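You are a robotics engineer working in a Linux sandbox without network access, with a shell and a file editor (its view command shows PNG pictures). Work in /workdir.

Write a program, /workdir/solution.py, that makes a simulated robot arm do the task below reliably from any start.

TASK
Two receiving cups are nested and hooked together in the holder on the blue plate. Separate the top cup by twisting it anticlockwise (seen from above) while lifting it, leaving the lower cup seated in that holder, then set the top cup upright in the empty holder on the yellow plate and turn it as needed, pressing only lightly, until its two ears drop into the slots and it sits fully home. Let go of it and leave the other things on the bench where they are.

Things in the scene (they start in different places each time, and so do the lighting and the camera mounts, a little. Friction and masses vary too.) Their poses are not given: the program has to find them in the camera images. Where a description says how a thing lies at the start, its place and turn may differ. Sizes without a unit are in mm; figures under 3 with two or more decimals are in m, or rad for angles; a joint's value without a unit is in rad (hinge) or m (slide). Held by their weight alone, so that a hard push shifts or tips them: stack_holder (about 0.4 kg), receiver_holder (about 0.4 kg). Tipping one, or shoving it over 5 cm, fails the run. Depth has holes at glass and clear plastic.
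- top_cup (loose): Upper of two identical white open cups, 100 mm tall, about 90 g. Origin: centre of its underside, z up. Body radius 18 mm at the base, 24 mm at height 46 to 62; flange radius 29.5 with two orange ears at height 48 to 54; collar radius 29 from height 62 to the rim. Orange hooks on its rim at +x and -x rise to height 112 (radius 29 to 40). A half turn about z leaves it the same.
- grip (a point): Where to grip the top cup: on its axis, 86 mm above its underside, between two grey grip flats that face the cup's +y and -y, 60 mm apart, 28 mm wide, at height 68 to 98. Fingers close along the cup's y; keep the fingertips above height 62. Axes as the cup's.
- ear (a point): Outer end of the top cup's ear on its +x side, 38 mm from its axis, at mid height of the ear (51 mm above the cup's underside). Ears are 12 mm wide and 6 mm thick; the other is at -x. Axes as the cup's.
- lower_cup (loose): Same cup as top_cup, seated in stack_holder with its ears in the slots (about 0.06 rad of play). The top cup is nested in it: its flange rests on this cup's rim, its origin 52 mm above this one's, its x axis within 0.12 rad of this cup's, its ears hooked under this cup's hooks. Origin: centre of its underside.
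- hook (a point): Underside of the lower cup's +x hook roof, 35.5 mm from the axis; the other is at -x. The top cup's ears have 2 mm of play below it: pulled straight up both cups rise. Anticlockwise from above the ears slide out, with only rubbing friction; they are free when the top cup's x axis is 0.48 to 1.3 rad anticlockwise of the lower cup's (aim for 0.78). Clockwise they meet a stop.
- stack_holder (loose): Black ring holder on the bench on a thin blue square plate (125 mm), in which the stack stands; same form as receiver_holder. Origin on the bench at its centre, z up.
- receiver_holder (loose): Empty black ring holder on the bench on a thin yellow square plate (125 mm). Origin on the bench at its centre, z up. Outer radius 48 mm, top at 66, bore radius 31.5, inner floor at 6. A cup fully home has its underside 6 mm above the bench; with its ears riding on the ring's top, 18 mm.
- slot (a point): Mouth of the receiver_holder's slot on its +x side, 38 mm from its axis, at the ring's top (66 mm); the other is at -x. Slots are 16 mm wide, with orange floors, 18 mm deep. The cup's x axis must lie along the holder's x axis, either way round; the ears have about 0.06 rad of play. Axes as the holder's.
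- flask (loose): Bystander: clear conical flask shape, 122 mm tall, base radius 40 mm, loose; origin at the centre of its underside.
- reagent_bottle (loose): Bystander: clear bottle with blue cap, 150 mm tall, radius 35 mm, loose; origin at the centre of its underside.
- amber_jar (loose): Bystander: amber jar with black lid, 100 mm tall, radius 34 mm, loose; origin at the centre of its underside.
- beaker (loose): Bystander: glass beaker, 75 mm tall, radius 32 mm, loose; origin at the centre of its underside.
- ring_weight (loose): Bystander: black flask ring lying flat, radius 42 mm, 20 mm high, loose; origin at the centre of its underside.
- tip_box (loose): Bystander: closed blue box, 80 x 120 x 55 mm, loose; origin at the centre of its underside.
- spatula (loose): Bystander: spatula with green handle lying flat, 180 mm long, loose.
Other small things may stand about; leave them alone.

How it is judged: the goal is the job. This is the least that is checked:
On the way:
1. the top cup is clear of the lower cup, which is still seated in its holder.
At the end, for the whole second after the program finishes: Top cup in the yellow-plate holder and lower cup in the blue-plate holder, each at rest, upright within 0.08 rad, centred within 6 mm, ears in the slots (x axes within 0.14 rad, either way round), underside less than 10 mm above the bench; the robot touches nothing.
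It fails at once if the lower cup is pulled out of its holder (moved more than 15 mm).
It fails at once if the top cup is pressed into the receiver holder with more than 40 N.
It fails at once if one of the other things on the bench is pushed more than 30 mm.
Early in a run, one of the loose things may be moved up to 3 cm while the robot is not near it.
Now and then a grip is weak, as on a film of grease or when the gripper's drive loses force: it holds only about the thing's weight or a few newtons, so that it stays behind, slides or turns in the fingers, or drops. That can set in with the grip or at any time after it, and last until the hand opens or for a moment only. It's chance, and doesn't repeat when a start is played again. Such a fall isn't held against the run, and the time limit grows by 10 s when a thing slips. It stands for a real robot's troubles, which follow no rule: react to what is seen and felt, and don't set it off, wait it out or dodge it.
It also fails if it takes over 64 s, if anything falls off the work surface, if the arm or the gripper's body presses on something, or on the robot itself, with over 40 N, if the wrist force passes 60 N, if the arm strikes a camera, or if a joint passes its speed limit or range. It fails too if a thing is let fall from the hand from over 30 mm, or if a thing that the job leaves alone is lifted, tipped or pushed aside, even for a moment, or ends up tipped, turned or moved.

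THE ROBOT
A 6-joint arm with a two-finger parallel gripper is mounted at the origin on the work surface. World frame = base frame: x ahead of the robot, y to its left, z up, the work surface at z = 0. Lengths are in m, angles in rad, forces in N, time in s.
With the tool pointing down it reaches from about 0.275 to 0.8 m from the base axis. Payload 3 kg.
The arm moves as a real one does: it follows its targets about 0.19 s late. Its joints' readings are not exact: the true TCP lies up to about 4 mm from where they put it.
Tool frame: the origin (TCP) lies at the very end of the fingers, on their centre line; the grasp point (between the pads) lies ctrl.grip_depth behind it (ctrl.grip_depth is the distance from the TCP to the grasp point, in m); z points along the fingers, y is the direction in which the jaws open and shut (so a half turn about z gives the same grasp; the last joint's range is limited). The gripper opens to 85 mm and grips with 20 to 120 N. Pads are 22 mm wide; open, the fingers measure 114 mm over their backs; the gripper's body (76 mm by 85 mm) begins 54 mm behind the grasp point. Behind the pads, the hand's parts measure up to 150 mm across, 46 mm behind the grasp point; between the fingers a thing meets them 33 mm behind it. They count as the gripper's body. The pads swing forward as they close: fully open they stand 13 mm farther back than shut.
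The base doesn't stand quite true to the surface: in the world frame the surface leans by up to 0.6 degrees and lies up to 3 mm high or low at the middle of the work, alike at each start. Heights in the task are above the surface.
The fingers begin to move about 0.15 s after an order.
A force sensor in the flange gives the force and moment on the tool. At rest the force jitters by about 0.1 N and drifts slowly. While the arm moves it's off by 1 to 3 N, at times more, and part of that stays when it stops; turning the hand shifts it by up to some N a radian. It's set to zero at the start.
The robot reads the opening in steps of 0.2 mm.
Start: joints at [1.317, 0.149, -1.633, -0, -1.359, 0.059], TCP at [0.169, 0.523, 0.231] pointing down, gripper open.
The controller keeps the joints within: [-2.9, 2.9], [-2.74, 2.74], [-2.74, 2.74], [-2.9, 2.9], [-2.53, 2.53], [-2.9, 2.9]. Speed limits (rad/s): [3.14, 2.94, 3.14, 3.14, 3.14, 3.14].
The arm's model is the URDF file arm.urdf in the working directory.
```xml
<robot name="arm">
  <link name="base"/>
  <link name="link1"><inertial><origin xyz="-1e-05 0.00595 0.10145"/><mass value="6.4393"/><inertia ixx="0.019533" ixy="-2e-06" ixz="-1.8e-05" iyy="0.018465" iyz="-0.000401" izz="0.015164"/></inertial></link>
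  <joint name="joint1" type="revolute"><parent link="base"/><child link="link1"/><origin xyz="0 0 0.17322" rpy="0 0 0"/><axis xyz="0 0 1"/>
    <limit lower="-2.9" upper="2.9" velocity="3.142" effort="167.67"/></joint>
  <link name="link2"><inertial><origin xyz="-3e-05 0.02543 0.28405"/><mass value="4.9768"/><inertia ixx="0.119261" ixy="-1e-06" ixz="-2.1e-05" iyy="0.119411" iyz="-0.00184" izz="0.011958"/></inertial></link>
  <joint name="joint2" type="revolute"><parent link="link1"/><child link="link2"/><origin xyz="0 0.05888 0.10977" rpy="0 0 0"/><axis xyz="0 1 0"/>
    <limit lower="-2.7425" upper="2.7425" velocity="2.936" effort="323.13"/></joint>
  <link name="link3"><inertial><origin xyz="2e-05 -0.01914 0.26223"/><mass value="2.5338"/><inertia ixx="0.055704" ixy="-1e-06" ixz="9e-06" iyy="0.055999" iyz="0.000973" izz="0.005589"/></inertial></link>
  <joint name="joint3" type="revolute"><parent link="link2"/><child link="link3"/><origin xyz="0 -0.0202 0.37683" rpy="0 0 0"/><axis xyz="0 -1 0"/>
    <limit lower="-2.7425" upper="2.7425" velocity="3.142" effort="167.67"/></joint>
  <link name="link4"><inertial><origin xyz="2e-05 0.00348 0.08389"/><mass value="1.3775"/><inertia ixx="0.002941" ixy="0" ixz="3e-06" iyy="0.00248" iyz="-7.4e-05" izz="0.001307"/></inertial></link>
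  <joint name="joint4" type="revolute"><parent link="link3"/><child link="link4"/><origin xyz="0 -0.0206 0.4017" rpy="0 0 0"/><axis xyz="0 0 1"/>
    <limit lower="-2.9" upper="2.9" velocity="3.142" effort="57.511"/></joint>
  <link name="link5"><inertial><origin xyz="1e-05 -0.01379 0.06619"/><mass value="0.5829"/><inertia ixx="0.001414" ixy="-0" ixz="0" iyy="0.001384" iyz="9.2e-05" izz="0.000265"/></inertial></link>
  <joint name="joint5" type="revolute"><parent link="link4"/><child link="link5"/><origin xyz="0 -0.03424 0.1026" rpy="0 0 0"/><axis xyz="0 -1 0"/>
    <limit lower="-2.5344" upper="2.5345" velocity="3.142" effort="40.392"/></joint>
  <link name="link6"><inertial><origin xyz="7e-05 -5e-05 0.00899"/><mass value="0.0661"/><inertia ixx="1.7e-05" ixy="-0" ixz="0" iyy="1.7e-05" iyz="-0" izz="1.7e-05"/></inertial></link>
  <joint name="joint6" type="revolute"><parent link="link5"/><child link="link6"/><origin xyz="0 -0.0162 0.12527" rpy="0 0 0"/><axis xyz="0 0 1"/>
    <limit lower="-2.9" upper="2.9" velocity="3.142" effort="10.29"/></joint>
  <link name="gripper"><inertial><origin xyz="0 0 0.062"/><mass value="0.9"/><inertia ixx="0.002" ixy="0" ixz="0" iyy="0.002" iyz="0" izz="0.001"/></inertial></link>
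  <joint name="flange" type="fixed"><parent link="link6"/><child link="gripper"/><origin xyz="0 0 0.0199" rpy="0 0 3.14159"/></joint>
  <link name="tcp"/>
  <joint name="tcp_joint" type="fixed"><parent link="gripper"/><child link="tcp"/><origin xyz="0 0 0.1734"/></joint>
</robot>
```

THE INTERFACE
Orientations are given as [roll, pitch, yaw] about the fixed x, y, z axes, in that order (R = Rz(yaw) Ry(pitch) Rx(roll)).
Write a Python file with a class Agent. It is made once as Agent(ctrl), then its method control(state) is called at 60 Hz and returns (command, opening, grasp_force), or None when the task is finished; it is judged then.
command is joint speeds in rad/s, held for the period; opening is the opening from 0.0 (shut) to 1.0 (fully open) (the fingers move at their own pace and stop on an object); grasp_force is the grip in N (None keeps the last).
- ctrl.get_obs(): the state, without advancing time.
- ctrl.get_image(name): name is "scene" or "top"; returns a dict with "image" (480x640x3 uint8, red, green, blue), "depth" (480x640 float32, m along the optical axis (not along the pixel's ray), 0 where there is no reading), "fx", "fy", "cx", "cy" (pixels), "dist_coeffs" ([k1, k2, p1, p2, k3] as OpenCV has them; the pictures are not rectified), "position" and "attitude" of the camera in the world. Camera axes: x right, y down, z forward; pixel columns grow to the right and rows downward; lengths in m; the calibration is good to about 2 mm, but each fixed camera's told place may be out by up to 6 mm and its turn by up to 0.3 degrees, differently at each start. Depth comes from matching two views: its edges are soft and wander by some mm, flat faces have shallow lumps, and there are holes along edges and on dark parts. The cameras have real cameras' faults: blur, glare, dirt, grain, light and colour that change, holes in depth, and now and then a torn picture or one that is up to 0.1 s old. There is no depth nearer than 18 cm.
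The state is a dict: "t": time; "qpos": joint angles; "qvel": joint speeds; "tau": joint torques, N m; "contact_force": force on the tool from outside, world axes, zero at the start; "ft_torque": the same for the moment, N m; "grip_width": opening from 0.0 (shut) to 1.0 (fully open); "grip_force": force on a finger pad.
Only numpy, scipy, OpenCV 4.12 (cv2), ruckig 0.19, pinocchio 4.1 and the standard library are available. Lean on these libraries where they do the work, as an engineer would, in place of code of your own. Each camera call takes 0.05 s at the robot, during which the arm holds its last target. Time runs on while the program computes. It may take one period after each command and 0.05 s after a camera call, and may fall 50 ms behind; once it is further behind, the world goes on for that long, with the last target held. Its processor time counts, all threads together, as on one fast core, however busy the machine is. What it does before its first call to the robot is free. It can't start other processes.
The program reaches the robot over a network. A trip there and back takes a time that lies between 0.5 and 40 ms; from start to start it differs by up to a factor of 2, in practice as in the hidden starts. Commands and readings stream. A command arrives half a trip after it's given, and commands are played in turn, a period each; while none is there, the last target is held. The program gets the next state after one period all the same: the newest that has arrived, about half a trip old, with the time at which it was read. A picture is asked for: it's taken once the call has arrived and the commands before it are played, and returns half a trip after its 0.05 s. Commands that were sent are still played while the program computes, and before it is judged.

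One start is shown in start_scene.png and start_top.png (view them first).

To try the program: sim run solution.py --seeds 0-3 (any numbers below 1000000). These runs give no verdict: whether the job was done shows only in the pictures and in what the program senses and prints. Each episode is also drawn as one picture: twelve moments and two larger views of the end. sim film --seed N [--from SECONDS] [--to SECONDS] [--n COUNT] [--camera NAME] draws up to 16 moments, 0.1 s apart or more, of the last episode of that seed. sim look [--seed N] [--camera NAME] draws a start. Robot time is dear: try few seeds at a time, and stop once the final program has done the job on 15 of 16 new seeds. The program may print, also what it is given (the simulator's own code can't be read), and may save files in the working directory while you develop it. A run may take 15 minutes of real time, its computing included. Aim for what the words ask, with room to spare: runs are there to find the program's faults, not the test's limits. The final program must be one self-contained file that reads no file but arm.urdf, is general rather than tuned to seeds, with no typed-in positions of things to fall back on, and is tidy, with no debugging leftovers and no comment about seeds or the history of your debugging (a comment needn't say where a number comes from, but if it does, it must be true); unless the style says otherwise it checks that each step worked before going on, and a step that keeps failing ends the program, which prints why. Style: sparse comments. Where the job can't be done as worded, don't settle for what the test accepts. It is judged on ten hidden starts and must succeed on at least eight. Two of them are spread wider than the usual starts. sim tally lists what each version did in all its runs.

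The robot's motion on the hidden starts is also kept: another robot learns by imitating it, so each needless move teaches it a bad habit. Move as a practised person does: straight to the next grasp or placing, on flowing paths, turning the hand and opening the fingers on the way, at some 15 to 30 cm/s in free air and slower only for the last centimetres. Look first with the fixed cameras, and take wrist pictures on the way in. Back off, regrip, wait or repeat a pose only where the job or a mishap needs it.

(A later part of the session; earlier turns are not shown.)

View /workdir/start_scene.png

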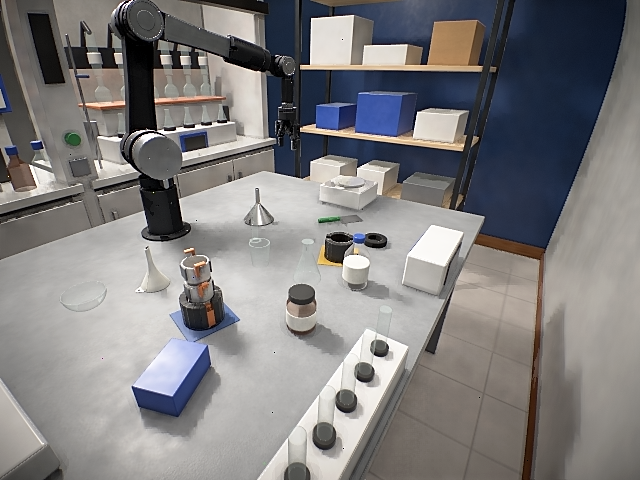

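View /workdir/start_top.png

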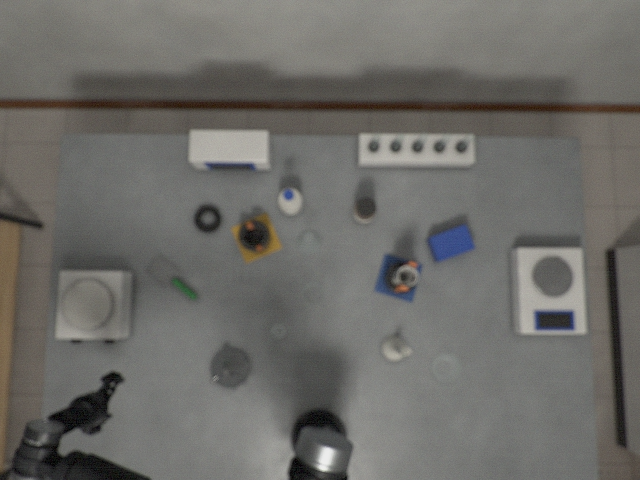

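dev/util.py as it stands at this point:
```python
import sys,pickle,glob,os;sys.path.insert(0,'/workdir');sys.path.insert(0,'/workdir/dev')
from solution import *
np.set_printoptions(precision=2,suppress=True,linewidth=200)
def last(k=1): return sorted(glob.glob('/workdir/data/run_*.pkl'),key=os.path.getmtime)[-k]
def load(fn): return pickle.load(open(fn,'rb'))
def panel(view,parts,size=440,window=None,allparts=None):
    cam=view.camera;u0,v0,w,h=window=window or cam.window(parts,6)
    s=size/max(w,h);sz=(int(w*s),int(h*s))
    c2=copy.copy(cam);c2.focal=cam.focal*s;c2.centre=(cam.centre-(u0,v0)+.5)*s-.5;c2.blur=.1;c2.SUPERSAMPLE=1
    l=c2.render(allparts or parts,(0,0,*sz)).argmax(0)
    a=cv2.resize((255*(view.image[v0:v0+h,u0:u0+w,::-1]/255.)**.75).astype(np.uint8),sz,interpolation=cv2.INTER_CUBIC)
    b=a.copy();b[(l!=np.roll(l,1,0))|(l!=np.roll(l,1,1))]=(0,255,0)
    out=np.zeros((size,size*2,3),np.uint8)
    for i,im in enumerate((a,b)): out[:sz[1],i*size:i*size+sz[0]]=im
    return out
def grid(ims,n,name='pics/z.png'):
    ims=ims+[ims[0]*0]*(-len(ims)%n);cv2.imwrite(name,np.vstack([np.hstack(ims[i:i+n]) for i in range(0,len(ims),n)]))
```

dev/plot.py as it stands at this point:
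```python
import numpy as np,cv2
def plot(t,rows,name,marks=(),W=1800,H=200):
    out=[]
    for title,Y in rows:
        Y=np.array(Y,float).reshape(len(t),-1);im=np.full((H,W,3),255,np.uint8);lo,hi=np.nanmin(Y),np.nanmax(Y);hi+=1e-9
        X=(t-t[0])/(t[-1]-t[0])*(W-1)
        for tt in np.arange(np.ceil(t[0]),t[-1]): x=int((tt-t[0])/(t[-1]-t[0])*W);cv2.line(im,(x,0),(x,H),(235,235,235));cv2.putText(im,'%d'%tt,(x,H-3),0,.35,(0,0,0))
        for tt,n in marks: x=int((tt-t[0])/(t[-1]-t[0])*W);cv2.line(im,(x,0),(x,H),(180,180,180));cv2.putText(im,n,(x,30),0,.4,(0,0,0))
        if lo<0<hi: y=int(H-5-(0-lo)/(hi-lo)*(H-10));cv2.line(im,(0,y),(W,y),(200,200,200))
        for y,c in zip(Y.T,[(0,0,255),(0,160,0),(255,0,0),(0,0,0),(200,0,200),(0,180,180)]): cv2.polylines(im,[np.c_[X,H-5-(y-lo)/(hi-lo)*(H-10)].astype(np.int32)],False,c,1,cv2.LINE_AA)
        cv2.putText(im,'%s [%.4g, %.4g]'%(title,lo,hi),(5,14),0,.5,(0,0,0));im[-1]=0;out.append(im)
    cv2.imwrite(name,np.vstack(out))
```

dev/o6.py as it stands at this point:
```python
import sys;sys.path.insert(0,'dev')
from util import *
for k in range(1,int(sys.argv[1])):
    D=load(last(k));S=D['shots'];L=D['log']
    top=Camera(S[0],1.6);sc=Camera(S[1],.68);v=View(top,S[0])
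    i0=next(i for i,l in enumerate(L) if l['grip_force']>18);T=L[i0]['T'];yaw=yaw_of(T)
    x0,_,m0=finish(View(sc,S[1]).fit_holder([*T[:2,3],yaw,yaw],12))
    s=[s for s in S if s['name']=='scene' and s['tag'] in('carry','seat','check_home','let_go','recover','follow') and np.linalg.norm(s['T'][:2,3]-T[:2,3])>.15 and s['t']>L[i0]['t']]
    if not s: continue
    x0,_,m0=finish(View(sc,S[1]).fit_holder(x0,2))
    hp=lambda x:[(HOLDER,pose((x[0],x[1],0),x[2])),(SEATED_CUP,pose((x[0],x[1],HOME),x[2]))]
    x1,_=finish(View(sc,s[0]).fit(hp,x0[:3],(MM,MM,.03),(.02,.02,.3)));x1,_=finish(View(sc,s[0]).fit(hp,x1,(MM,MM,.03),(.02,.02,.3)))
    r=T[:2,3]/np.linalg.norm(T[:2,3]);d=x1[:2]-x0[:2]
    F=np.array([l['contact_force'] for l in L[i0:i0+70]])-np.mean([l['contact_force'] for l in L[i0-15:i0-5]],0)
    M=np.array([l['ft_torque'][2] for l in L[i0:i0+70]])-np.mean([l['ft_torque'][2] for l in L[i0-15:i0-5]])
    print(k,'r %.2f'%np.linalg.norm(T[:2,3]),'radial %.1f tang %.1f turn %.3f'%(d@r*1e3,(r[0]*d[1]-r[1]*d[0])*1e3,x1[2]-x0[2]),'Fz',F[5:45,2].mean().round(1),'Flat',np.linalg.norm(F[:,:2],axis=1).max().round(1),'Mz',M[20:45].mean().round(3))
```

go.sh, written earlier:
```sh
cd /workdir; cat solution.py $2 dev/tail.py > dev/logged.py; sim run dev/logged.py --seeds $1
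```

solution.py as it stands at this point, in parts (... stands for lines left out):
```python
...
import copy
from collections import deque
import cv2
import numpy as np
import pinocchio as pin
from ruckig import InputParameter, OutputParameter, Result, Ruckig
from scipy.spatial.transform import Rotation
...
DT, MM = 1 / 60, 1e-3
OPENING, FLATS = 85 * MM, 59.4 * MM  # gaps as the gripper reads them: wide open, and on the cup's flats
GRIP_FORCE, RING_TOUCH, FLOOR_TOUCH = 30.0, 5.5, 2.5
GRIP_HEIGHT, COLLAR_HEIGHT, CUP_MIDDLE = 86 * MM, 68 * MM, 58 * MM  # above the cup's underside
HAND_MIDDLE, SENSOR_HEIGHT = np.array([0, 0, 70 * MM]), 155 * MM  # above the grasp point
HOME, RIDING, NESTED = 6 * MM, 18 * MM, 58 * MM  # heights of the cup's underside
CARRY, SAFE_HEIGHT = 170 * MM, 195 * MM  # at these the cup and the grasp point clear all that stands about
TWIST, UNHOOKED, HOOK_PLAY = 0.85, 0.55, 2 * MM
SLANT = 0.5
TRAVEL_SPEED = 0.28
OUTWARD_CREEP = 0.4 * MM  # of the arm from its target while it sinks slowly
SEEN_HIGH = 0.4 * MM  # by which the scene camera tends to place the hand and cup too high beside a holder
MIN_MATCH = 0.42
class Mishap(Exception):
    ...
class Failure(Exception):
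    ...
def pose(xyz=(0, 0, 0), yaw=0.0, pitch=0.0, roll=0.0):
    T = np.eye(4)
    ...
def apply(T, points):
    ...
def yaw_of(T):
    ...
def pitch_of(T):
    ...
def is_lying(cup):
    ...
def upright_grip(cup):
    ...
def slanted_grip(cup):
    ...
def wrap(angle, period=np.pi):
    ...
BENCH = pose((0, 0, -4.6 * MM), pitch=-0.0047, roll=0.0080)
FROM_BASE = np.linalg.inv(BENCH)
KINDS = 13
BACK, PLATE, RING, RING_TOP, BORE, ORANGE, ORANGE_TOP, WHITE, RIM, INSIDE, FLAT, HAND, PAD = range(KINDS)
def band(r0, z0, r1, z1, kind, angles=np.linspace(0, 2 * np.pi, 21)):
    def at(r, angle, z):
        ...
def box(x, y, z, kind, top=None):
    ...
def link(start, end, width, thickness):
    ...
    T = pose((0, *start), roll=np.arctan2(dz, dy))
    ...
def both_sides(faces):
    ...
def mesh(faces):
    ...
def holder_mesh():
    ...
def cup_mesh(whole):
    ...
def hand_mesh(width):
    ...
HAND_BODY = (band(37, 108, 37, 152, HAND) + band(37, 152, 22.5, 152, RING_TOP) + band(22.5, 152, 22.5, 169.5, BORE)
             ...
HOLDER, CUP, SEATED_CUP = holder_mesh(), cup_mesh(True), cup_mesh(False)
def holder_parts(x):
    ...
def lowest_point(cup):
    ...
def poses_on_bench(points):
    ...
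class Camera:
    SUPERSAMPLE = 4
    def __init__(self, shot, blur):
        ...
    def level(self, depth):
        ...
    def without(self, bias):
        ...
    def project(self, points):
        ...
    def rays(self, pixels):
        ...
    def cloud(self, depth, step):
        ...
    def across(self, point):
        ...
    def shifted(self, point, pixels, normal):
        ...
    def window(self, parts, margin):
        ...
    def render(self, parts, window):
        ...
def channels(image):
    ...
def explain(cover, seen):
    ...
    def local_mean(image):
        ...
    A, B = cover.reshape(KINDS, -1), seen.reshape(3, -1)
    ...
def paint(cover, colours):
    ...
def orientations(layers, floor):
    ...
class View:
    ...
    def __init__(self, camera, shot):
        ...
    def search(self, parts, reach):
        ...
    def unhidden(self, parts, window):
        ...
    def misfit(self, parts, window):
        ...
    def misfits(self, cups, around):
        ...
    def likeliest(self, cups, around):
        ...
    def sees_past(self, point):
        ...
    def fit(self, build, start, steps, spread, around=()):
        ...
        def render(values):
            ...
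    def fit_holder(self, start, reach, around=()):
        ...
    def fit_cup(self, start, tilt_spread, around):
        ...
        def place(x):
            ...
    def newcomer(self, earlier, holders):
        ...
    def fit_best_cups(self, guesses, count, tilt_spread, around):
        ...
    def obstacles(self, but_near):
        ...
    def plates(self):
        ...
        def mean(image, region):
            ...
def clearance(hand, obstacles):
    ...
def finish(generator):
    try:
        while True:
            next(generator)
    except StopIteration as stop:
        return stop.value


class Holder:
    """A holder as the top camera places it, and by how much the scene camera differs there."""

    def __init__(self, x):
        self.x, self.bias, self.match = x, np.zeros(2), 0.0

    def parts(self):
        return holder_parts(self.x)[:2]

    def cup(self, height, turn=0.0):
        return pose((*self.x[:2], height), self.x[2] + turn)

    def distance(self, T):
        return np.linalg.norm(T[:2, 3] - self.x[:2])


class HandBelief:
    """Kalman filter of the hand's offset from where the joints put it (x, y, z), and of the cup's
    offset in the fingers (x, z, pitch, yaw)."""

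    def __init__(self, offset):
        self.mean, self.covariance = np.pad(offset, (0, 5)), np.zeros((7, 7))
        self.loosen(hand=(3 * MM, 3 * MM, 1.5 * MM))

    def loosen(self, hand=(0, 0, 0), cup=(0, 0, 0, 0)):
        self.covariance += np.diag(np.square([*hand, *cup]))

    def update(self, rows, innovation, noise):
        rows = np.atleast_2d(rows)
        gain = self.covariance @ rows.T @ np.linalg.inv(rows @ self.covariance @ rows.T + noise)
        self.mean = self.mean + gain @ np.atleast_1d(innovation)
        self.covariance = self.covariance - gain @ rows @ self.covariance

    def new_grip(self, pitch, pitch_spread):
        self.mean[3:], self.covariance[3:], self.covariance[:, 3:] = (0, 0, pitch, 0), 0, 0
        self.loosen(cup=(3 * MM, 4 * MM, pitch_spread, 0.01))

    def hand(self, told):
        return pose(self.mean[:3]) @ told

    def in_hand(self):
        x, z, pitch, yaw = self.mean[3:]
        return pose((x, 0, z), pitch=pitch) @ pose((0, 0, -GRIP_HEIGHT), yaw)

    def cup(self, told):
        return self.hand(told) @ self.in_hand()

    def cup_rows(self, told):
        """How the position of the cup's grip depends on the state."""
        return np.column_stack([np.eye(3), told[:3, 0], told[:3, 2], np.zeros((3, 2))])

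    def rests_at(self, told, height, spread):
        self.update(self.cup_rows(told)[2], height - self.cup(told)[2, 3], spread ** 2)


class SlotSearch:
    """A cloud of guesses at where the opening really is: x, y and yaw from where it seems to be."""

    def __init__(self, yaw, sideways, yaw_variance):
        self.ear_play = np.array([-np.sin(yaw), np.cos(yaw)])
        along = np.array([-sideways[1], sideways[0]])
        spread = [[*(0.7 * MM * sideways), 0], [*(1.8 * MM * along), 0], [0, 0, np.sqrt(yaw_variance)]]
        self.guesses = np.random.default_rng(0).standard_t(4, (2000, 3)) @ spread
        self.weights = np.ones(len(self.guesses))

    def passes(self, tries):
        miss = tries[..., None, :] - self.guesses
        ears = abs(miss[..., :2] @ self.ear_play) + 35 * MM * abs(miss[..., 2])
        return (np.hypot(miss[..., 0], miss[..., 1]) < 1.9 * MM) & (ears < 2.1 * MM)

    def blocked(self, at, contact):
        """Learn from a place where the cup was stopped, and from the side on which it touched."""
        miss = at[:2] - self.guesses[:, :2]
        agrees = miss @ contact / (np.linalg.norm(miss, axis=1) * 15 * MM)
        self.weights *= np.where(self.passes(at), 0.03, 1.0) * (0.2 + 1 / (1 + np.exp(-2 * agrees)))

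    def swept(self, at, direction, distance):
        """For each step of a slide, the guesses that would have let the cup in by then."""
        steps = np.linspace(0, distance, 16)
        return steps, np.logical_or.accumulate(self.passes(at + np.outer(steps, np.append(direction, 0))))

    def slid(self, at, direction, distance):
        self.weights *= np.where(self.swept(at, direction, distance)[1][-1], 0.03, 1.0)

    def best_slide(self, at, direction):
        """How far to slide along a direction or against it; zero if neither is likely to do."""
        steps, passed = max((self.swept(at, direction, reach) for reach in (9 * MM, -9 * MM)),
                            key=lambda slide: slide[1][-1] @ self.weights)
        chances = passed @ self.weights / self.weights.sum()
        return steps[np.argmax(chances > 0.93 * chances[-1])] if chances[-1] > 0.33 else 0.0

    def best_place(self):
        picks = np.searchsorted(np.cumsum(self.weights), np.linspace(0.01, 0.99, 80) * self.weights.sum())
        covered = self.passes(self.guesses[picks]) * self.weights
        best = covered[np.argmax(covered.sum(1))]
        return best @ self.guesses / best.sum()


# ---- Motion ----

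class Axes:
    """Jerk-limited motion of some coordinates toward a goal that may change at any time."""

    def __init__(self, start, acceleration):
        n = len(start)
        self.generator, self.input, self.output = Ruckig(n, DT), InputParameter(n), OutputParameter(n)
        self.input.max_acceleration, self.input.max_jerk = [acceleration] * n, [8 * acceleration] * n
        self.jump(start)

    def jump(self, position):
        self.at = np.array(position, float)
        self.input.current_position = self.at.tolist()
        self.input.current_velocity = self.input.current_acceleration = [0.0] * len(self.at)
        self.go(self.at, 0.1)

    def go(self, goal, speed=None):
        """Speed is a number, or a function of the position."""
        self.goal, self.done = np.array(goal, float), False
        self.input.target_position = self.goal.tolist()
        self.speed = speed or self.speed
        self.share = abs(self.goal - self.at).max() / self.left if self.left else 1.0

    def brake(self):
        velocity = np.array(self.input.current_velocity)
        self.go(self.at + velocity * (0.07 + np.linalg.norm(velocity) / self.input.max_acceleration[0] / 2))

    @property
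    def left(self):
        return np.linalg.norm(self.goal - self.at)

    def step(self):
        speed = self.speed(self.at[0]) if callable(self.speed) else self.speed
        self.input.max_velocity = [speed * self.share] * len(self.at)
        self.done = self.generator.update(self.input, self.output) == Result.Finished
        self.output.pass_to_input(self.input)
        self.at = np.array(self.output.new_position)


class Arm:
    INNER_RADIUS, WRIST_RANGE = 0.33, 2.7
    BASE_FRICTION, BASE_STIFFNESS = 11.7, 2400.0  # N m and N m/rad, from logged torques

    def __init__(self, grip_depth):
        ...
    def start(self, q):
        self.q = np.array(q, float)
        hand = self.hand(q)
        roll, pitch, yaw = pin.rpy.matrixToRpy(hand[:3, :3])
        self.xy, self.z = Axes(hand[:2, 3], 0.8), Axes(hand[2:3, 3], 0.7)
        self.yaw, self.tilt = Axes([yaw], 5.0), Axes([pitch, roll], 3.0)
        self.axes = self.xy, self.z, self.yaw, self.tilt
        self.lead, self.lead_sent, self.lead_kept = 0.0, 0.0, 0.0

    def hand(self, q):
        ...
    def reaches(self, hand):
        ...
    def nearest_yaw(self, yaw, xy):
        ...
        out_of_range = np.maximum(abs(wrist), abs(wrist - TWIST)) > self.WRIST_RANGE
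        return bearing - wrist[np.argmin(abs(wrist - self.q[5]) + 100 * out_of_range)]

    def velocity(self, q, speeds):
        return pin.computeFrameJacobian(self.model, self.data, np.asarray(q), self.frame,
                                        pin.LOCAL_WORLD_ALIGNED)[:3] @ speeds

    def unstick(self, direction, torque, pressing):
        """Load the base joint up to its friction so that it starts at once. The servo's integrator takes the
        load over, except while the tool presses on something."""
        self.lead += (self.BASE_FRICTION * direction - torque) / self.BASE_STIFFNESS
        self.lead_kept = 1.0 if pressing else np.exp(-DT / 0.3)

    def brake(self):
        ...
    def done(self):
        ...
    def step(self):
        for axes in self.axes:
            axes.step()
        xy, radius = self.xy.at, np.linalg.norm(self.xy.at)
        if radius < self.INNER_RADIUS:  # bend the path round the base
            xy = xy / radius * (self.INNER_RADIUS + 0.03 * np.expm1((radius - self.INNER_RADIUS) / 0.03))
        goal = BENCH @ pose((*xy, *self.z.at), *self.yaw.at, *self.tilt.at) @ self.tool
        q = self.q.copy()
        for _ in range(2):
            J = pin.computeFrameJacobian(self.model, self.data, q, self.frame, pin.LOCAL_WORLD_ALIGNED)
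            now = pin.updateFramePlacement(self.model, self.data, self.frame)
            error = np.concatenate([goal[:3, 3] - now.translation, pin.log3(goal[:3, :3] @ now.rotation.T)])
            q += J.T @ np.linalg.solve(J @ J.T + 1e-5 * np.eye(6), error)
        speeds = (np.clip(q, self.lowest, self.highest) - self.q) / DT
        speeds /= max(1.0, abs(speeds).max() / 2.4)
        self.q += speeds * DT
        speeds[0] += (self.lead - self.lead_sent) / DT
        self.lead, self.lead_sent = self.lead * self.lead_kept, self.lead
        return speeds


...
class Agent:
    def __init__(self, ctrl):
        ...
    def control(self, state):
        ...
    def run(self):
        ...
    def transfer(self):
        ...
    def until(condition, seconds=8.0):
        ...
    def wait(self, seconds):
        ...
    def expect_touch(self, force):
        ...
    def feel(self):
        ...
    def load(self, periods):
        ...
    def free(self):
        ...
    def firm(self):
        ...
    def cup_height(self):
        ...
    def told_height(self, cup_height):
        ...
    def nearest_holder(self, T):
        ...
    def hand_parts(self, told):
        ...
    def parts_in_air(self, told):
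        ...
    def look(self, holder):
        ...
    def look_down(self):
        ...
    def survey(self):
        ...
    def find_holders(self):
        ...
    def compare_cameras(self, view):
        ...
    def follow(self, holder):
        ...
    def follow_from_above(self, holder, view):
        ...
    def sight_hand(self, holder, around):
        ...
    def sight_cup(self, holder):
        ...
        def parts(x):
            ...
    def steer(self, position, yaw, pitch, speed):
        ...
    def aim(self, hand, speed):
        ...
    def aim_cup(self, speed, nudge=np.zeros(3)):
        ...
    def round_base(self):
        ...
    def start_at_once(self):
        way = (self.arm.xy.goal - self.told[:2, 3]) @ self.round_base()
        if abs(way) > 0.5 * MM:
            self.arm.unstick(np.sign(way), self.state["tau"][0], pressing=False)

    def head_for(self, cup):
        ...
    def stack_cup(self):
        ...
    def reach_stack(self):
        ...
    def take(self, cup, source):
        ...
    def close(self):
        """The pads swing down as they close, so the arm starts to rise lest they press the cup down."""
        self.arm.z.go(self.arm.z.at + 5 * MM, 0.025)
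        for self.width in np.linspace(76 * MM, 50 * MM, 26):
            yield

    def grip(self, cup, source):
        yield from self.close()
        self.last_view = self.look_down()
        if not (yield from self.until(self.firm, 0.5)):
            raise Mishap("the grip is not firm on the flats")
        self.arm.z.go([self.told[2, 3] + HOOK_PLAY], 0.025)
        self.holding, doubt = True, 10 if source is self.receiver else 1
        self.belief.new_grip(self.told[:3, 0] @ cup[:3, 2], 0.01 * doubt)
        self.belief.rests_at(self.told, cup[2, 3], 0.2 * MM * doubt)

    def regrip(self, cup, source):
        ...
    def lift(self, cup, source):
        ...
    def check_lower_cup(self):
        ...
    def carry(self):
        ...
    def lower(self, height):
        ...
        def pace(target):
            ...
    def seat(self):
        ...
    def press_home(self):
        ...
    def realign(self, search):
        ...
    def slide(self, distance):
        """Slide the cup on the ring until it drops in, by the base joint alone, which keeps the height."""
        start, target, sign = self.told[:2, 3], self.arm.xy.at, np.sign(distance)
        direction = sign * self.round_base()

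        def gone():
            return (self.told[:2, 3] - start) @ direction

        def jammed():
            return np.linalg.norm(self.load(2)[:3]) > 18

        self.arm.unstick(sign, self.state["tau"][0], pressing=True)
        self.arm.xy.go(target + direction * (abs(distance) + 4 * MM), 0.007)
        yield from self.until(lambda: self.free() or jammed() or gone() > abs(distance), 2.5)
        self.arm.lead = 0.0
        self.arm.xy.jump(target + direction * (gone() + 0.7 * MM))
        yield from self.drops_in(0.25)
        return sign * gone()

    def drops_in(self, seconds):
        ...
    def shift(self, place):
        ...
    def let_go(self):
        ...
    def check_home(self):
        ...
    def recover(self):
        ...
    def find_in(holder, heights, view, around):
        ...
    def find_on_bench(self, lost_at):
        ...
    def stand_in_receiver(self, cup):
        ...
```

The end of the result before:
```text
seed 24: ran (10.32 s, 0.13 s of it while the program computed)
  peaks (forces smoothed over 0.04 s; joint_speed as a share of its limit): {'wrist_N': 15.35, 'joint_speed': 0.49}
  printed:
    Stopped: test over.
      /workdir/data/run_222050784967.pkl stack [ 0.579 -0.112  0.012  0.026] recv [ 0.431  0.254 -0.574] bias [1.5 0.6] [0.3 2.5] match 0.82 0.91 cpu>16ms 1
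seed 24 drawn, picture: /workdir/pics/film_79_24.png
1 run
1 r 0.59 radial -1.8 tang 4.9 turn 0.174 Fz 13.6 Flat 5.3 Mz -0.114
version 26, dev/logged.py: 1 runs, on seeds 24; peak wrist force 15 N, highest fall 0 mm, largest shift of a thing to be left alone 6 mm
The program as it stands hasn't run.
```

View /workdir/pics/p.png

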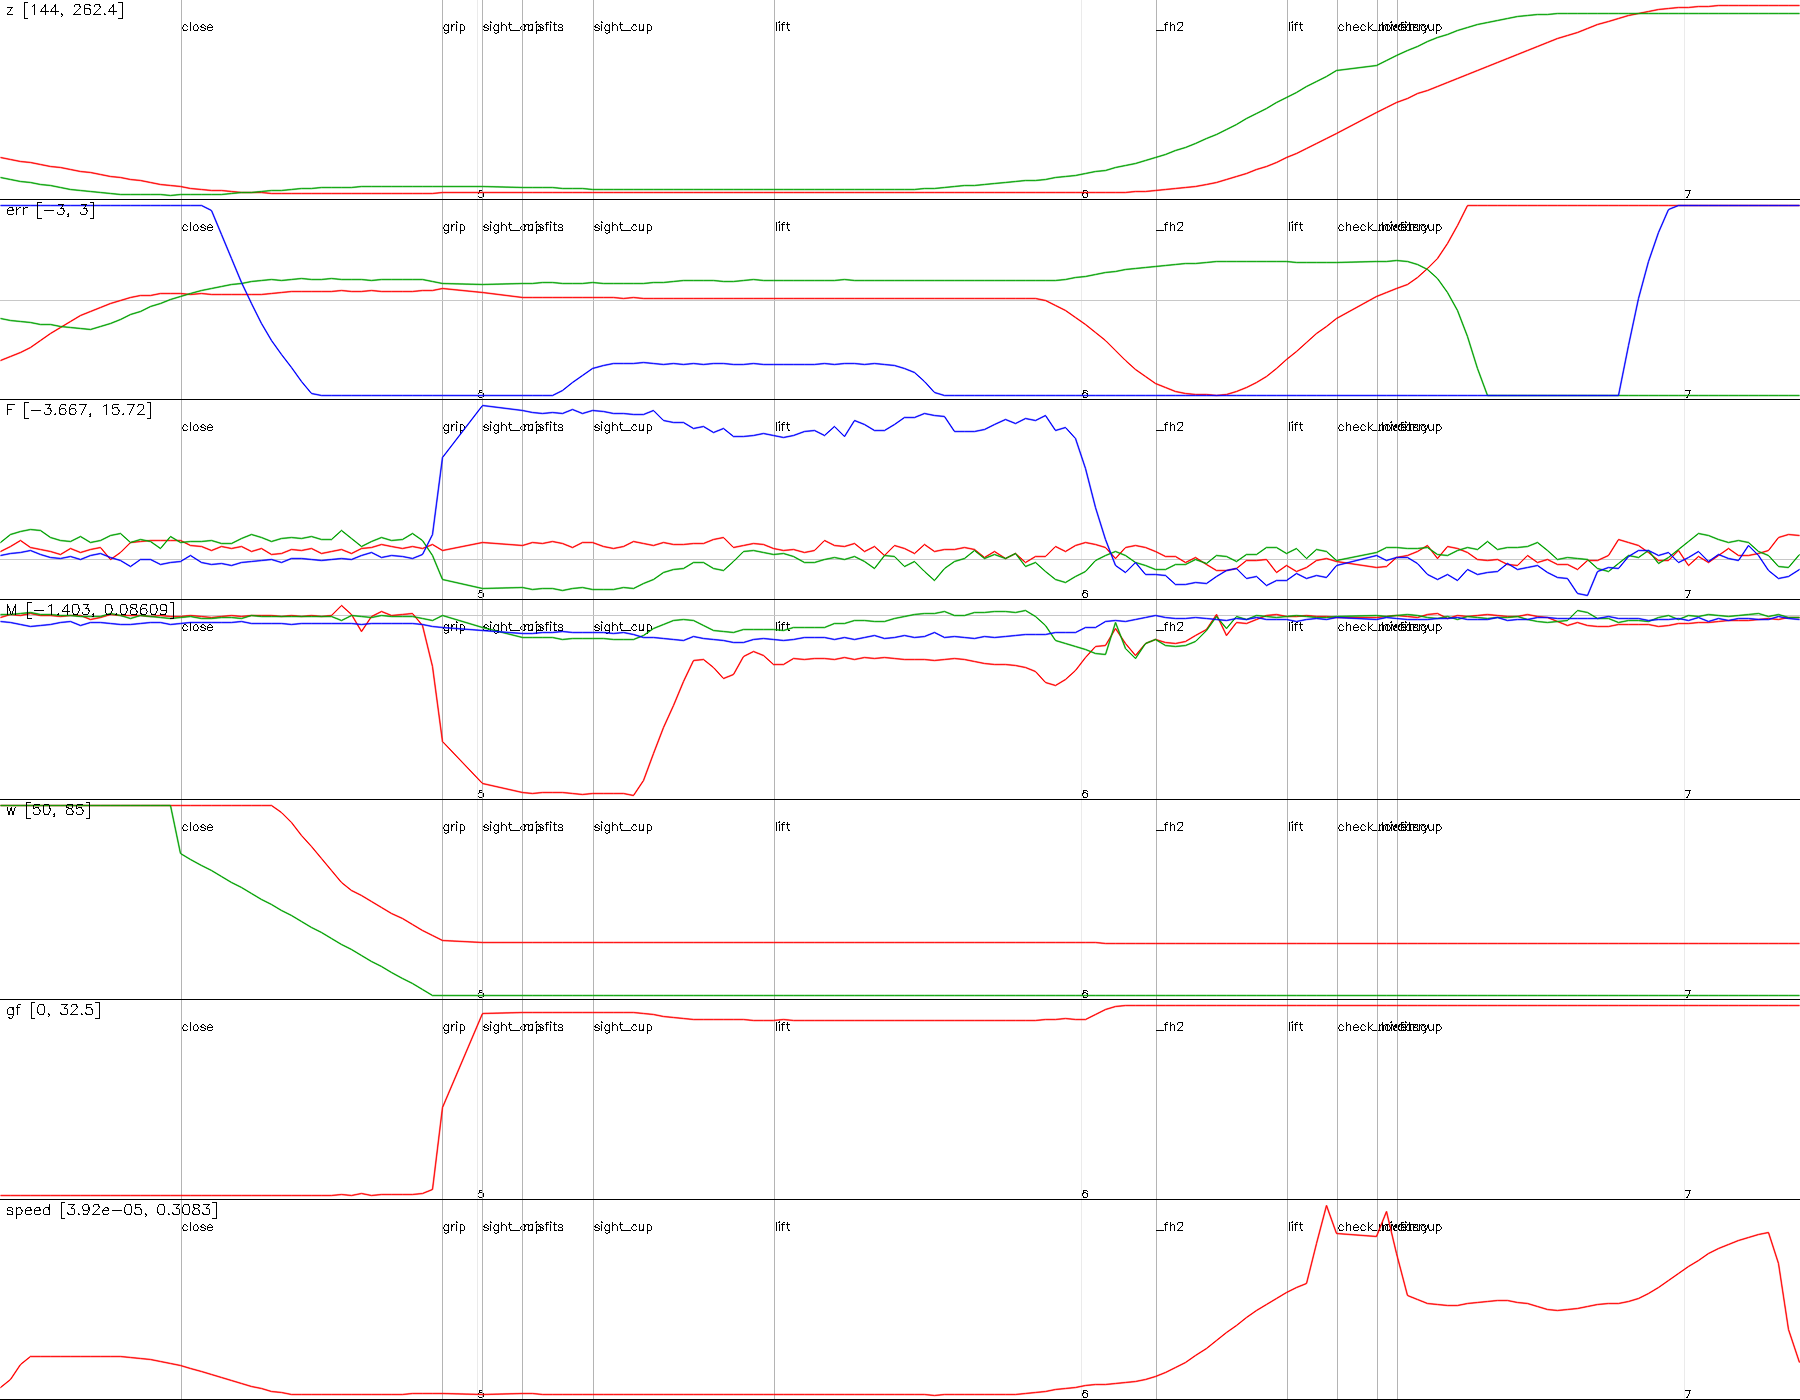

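```bash
cd /workdir && export OMP_NUM_THREADS=1 OPENBLAS_NUM_THREADS=1; python3 - <<'E'
import sys;sys.path.insert(0,'dev')
from util import *
from plot import plot
m=pin.buildModelFromUrdf('arm.urdf');d=m.createData()
L=[l for l in load(last())['log'] if 4.0<l['t']<6.5]
g=lambda k:np.array([l[k] for l in L]);t=g('t')
q=g('qpos');G=np.array([pin.computeGeneralizedGravity(m,d,x).copy() for x in q])
marks=[(b['t'],b['tag']) for a,b in zip(L,L[1:]) if a['tag']!=b['tag']]
i=np.searchsorted(t,4.8)
plot(t,[('tau-g',(g('tau')-G)[:,[1,2,4]]),('qc-q mrad',np.clip((g('qc')-q)[:,[1,2,4]]*1e3,-25,25)),('q mrad',np.clip((q-q[i])[:,[1,2,4]]*1e3,-10,10)),('F',g('contact_force'))],'pics/p.png',marks)
for k in (1,2,4,6,12,13,15,19,22):
    L=load(last(k))['log'];i0=next(i for i,l in enumerate(L) if l['grip_force']>18)
    L=L[i0-70:i0+130];q=np.array([l['qpos'] for l in L]);v=np.array([l['qvel'] for l in L]);F=np.array([l['contact_force'][2] for l in L])
    r=np.array([l['tau']-pin.computeGeneralizedGravity(m,d,l['qpos']) for l in L]);n=np.arange(len(L))
    out=[]
    for j in (1,2,4):
        dn=(n<60)&(abs(v[:,j])>.01)&(abs(v[:,j])<.08);up=(n>100)&(abs(v[:,j])>.01)&(abs(v[:,j])<.1)&(F<3)
        out.append('j%d dn %.1f (%+.2f) up %.1f (%+.2f)'%(j+1,np.median(r[dn,j]) if dn.any() else 0,v[20,j],np.median(r[up,j][:8]) if up.any() else 0,v[up,j][:8].mean() if up.any() else 0))
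    print(k,'r %.2f'%np.linalg.norm(L[70]['T'][:2,3]),*out)
E
```

View /workdir/pics/p.png

```text
1 r 0.59 j2 dn 22.4 (+0.06) up -28.1 (-0.02) j3 dn -11.5 (-0.06) up 14.7 (+0.05) j5 dn 2.1 (+0.11) up -3.0 (-0.08)
2 r 0.66 j2 dn 24.9 (+0.04) up -33.0 (-0.04) j3 dn -11.5 (-0.07) up 15.7 (+0.05) j5 dn 2.1 (+0.10) up -2.4 (-0.07)
4 r 0.68 j2 dn 24.6 (+0.05) up -36.4 (-0.04) j3 dn -11.7 (-0.06) up 16.2 (+0.04) j5 dn 2.1 (+0.10) up -2.6 (-0.05)
6 r 0.61 j2 dn 22.0 (+0.07) up -30.6 (-0.03) j3 dn -11.1 (-0.04) up 15.5 (+0.04) j5 dn 2.1 (+0.10) up -2.5 (-0.05)
12 r 0.65 j2 dn 22.4 (+0.05) up -39.6 (-0.05) j3 dn -11.5 (-0.06) up 13.0 (+0.07) j5 dn 2.1 (+0.10) up -2.0 (-0.06)
13 r 0.51 j2 dn 23.7 (+0.07) up -27.9 (-0.03) j3 dn -11.5 (-0.06) up 16.0 (+0.06) j5 dn 2.1 (+0.11) up -2.8 (-0.09)
15 r 0.59 j2 dn 24.3 (+0.06) up -30.0 (-0.03) j3 dn -11.6 (-0.06) up 16.3 (+0.05) j5 dn 2.1 (+0.11) up -2.8 (-0.09)
19 r 0.50 j2 dn 23.3 (+0.07) up -27.1 (-0.03) j3 dn -11.4 (-0.06) up 15.6 (+0.06) j5 dn 2.1 (+0.12) up -3.0 (-0.08)
22 r 0.60 j2 dn 24.0 (+0.04) up -29.3 (-0.03) j3 dn -11.3 (-0.07) up 16.3 (+0.06) j5 dn 2.1 (+0.10) up -2.0 (-0.07)
```

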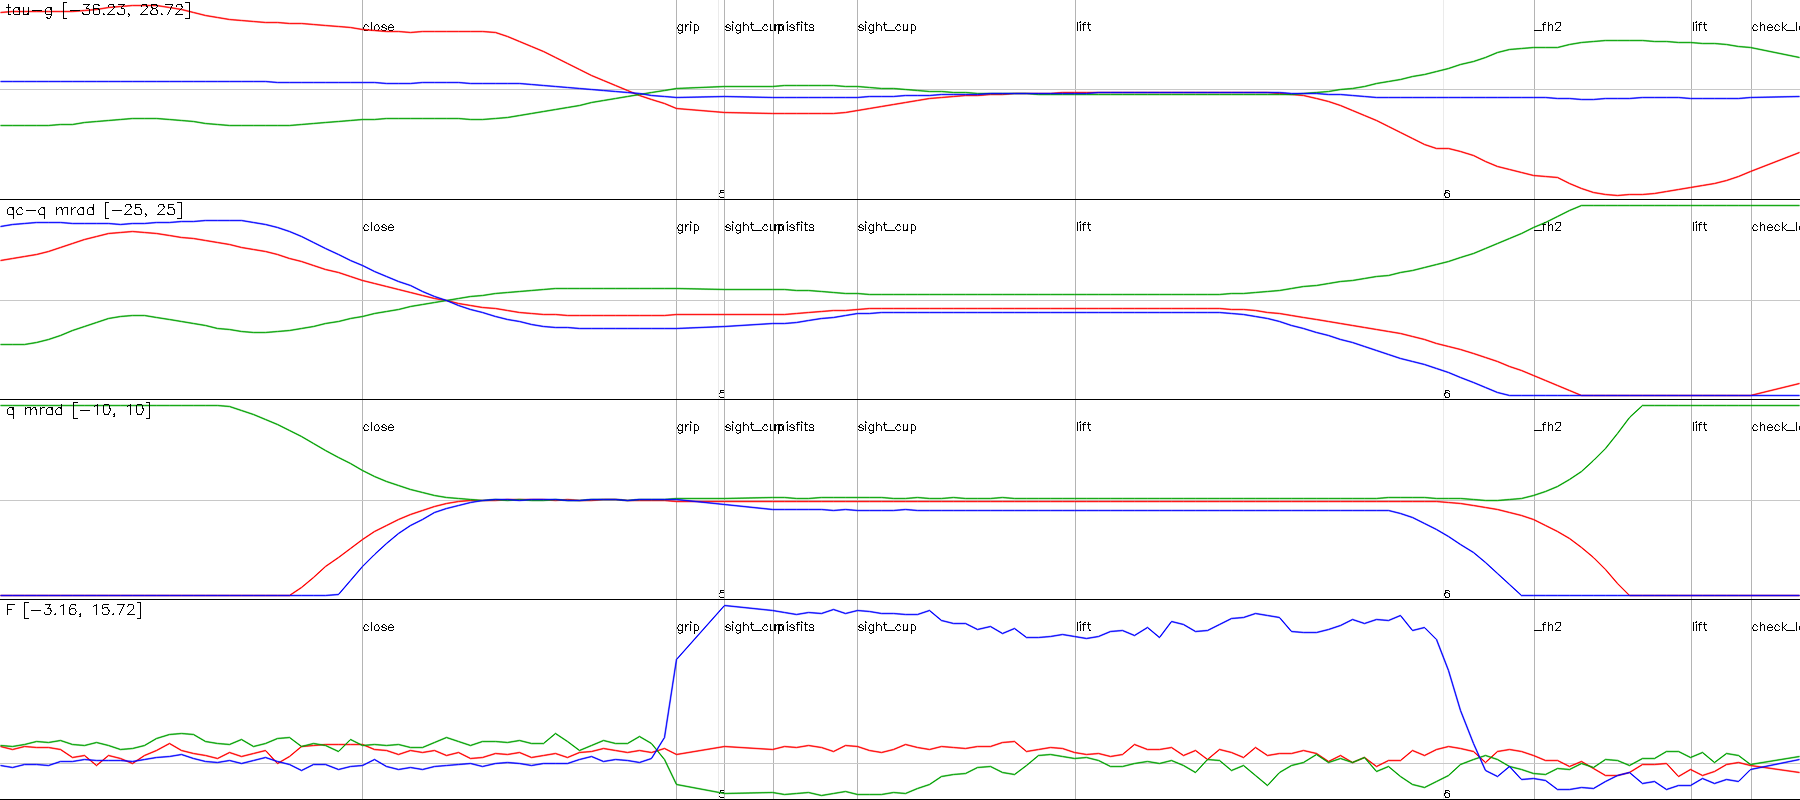

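```bash
cd /workdir && python3 - <<'E'
s=open('solution.py').read()
def rep(a,b):
    global s
    assert s.count(a)==1,(s.count(a),a)
    s=s.replace(a,b)
rep("""    BASE_FRICTION, BASE_STIFFNESS = 11.7, 2400.0  # N m and N m/rad, from logged torques
""","""    # By joint index, in N m and N m/rad, from logged torques.
    FRICTION, STIFFNESS = {0: 11.7, 1: 28.0, 2: 12.5, 4: 2.0}, {0: 2400.0, 1: 4050.0, 2: 2000.0, 4: 430.0}
    RISING = {1: -1, 2: 1, 4: -1}
""")
rep("self.lead, self.lead_sent, self.lead_kept = 0.0, 0.0, 0.0","self.lead, self.lead_sent, self.lead_kept = np.zeros(6), np.zeros(6), 0.0")
old=s[s.index("    def unstick(self"):s.index("        self.lead_kept = 1.0 if pressing")]
rep(old,'''    def unstick(self, directions, state, pressing=False):
        """Load some joints up to their friction so that they start at once. The servo's integrator takes the
        load over, except while the tool presses on something."""
        torques = state["tau"] - pin.computeGeneralizedGravity(self.model, self.data, np.asarray(state["qpos"]))
        for joint, direction in directions.items():
            self.lead[joint] += (self.FRICTION[joint] * direction - torques[joint]) / self.STIFFNESS[joint]
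''')
rep("speeds[0] += (self.lead - self.lead_sent) / DT","speeds += (self.lead - self.lead_sent) / DT")
rep("""self.arm.unstick(np.sign(way), self.state["tau"][0], pressing=False)""","self.arm.unstick({0: np.sign(way)}, self.state)")
rep("""self.arm.unstick(sign, self.state["tau"][0], pressing=True)""","self.arm.unstick({0: sign}, self.state, pressing=True)")
rep("self.arm.lead = 0.0","self.arm.lead[:] = 0.0")
rep("""        self.arm.z.go(self.arm.z.at + 5 * MM, 0.025)
""","""        self.arm.unstick(Arm.RISING, self.state)
        self.arm.z.go(self.arm.z.at + HOOK_PLAY, 0.003)
""")
rep("""        self.arm.z.go([self.told[2, 3] + HOOK_PLAY], 0.025)
""","")
open('solution.py','w').write(s)
E
cat > dev/o7.py <<'E'
import sys;sys.path.insert(0,'dev')
from util import *
from plot import plot
m=pin.buildModelFromUrdf('arm.urdf');d=m.createData()
L=load(last())['log'];i0=next(i for i,l in enumerate(L) if l['grip_force']>18);L=L[i0-45:i0+85]
g=lambda k:np.array([l[k] for l in L]);t=g('t')
q=g('qpos');G=np.array([pin.computeGeneralizedGravity(m,d,x).copy() for x in q])
marks=[(b['t'],b['tag']) for a,b in zip(L,L[1:]) if a['tag']!=b['tag']]
P=g('T')[:,:3,3];Y=np.unwrap([yaw_of(T) for T in g('T')])
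plot(t,[('tau-g',(g('tau')-G)[:,[1,2,4]]),('xyz from contact',np.clip((P-P[45])*1e3,-5,5)),('yaw',Y-Y[45]),('q mrad',np.clip((q-q[45])[:,[1,2,4]]*1e3,-10,10)),('F',g('contact_force'))],'pics/p.png',marks)
E
export OMP_NUM_THREADS=1 OPENBLAS_NUM_THREADS=1; bash dev/go.sh 24 dev/te.py; python3 dev/o6.py 2;  python3 dev/o7.py; sim tally | tail -2
```

View /workdir/pics/p.png

```text
seed 24: ran (10.37 s, 0.08 s of it while the program computed)
  peaks (forces smoothed over 0.04 s; joint_speed as a share of its limit): {'wrist_N': 7.14, 'joint_speed': 0.49}
  printed:
    Stopped: test over.
      /workdir/data/run_222139706527.pkl stack [ 0.579 -0.112  0.012  0.026] recv [ 0.431  0.254 -0.574] bias [1.5 0.6] [0.3 2.3] match 0.82 0.91 cpu>16ms 1
seed 24 drawn, picture: /workdir/pics/film_80_24.png
1 run
1 r 0.59 radial 0.0 tang 3.1 turn 0.055 Fz 1.9 Flat 3.5 Mz -0.038
version 27, dev/logged.py: 1 runs, on seeds 24; peak wrist force 7 N, highest fall 0 mm, largest shift of a thing to be left alone 4 mm
The program as it stands hasn't run.
```

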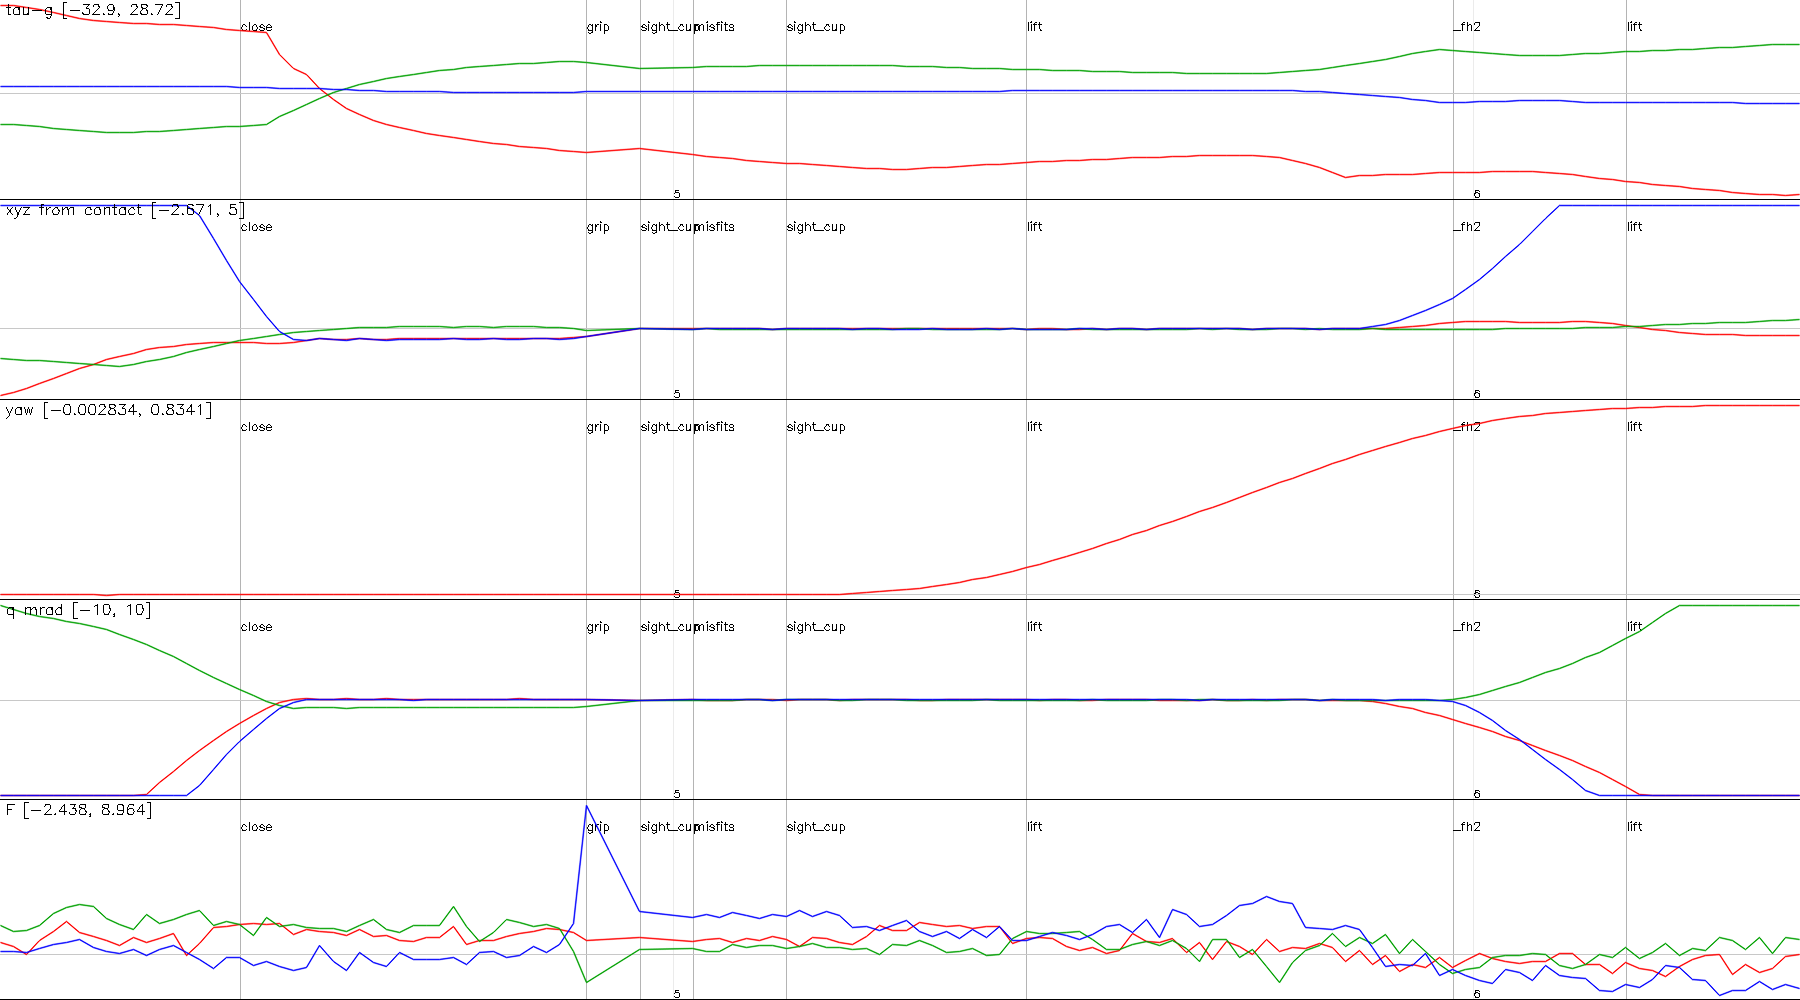

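```bash
cd /workdir && export OMP_NUM_THREADS=1 OPENBLAS_NUM_THREADS=1; bash dev/go.sh 27-29 dev/te.py | grep -v drawn; python3 dev/o6.py 4;  python3 - <<'E'
import sys;sys.path.insert(0,'dev')
from util import *
for k in (1,2,3):
    L=load(last(k))['log'];i0=next(i for i,l in enumerate(L) if l['grip_force']>18);L=L[i0:i0+90]
    z=np.array([l['T'][2,3] for l in L]);Y=np.unwrap([yaw_of(l['T']) for l in L]);Y-=Y[0];z-=z[0]
    print('rise mm at twist .2 .4 .5 .6 .7',(np.interp([.2,.4,.5,.6,.7],np.maximum.accumulate(Y),z)*1e3).round(1),'dz in hand',(L[-1]['mean'][4]*1e3).round(1))
E
sim tally | tail -2
```

```text
seed 27: ran (10.42 s)
  peaks (forces smoothed over 0.04 s; joint_speed as a share of its limit): {'wrist_N': 4.17, 'joint_speed': 0.4}
  printed:
    Stopped: test over.
      /workdir/data/run_222184109045.pkl stack [ 0.672 -0.103 -0.208 -0.133] recv [ 0.57   0.28  -0.418] bias [-1.2 -2.3] [-1.  -1.4] match 0.65 1.01 cpu>16ms 1
seed 28: ran (9.13 s, 0.09 s of it while the program computed)
  peaks (forces smoothed over 0.04 s; joint_speed as a share of its limit): {'wrist_N': 4.89, 'joint_speed': 0.4}
  printed:
    Stopped: test over.
      /workdir/data/run_222183215875.pkl stack [ 0.487  0.249 -0.561 -0.521] recv [ 0.496 -0.124  0.639] bias [10. -6.] [ 7.5 -3.8] match 0.89 0.97 cpu>16ms 1
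seed 29: ran (9.84 s, 0.07 s of it while the program computed)
  peaks (forces smoothed over 0.04 s; joint_speed as a share of its limit): {'wrist_N': 4.28, 'joint_speed': 0.39}
  printed:
    Stopped: test over.
      /workdir/data/run_222183117934.pkl stack [ 0.574  0.315 -0.28  -0.167] recv [ 0.566 -0.23  -0.16 ] bias [ 5.9 -3.8] [ 2.9 -3.2] match 0.52 0.85 cpu>16ms 2
3 run
1 r 0.68 radial 0.4 tang -0.1 turn 0.020 Fz -0.8 Flat 3.1 Mz 0.004
2 r 0.66 radial -0.5 tang 0.0 turn 0.012 Fz -1.3 Flat 5.4 Mz 0.025
3 r 0.55 radial -0.2 tang 0.1 turn 0.006 Fz -1.2 Flat 2.0 Mz 0.001
rise mm at twist .2 .4 .5 .6 .7 [0.5 0.5 0.5 0.5 3.1] dz in hand -2.7
rise mm at twist .2 .4 .5 .6 .7 [0.7 0.6 0.6 1.4 6.1] dz in hand -2.6
rise mm at twist .2 .4 .5 .6 .7 [0.6 0.6 0.6 0.6 1.8] dz in hand -2.4
version 27, dev/logged.py: 4 runs, on seeds 24,27-29; peak wrist force 7 N, highest fall 0 mm, largest shift of a thing to be left alone 4 mm
The program as it stands hasn't run.
```

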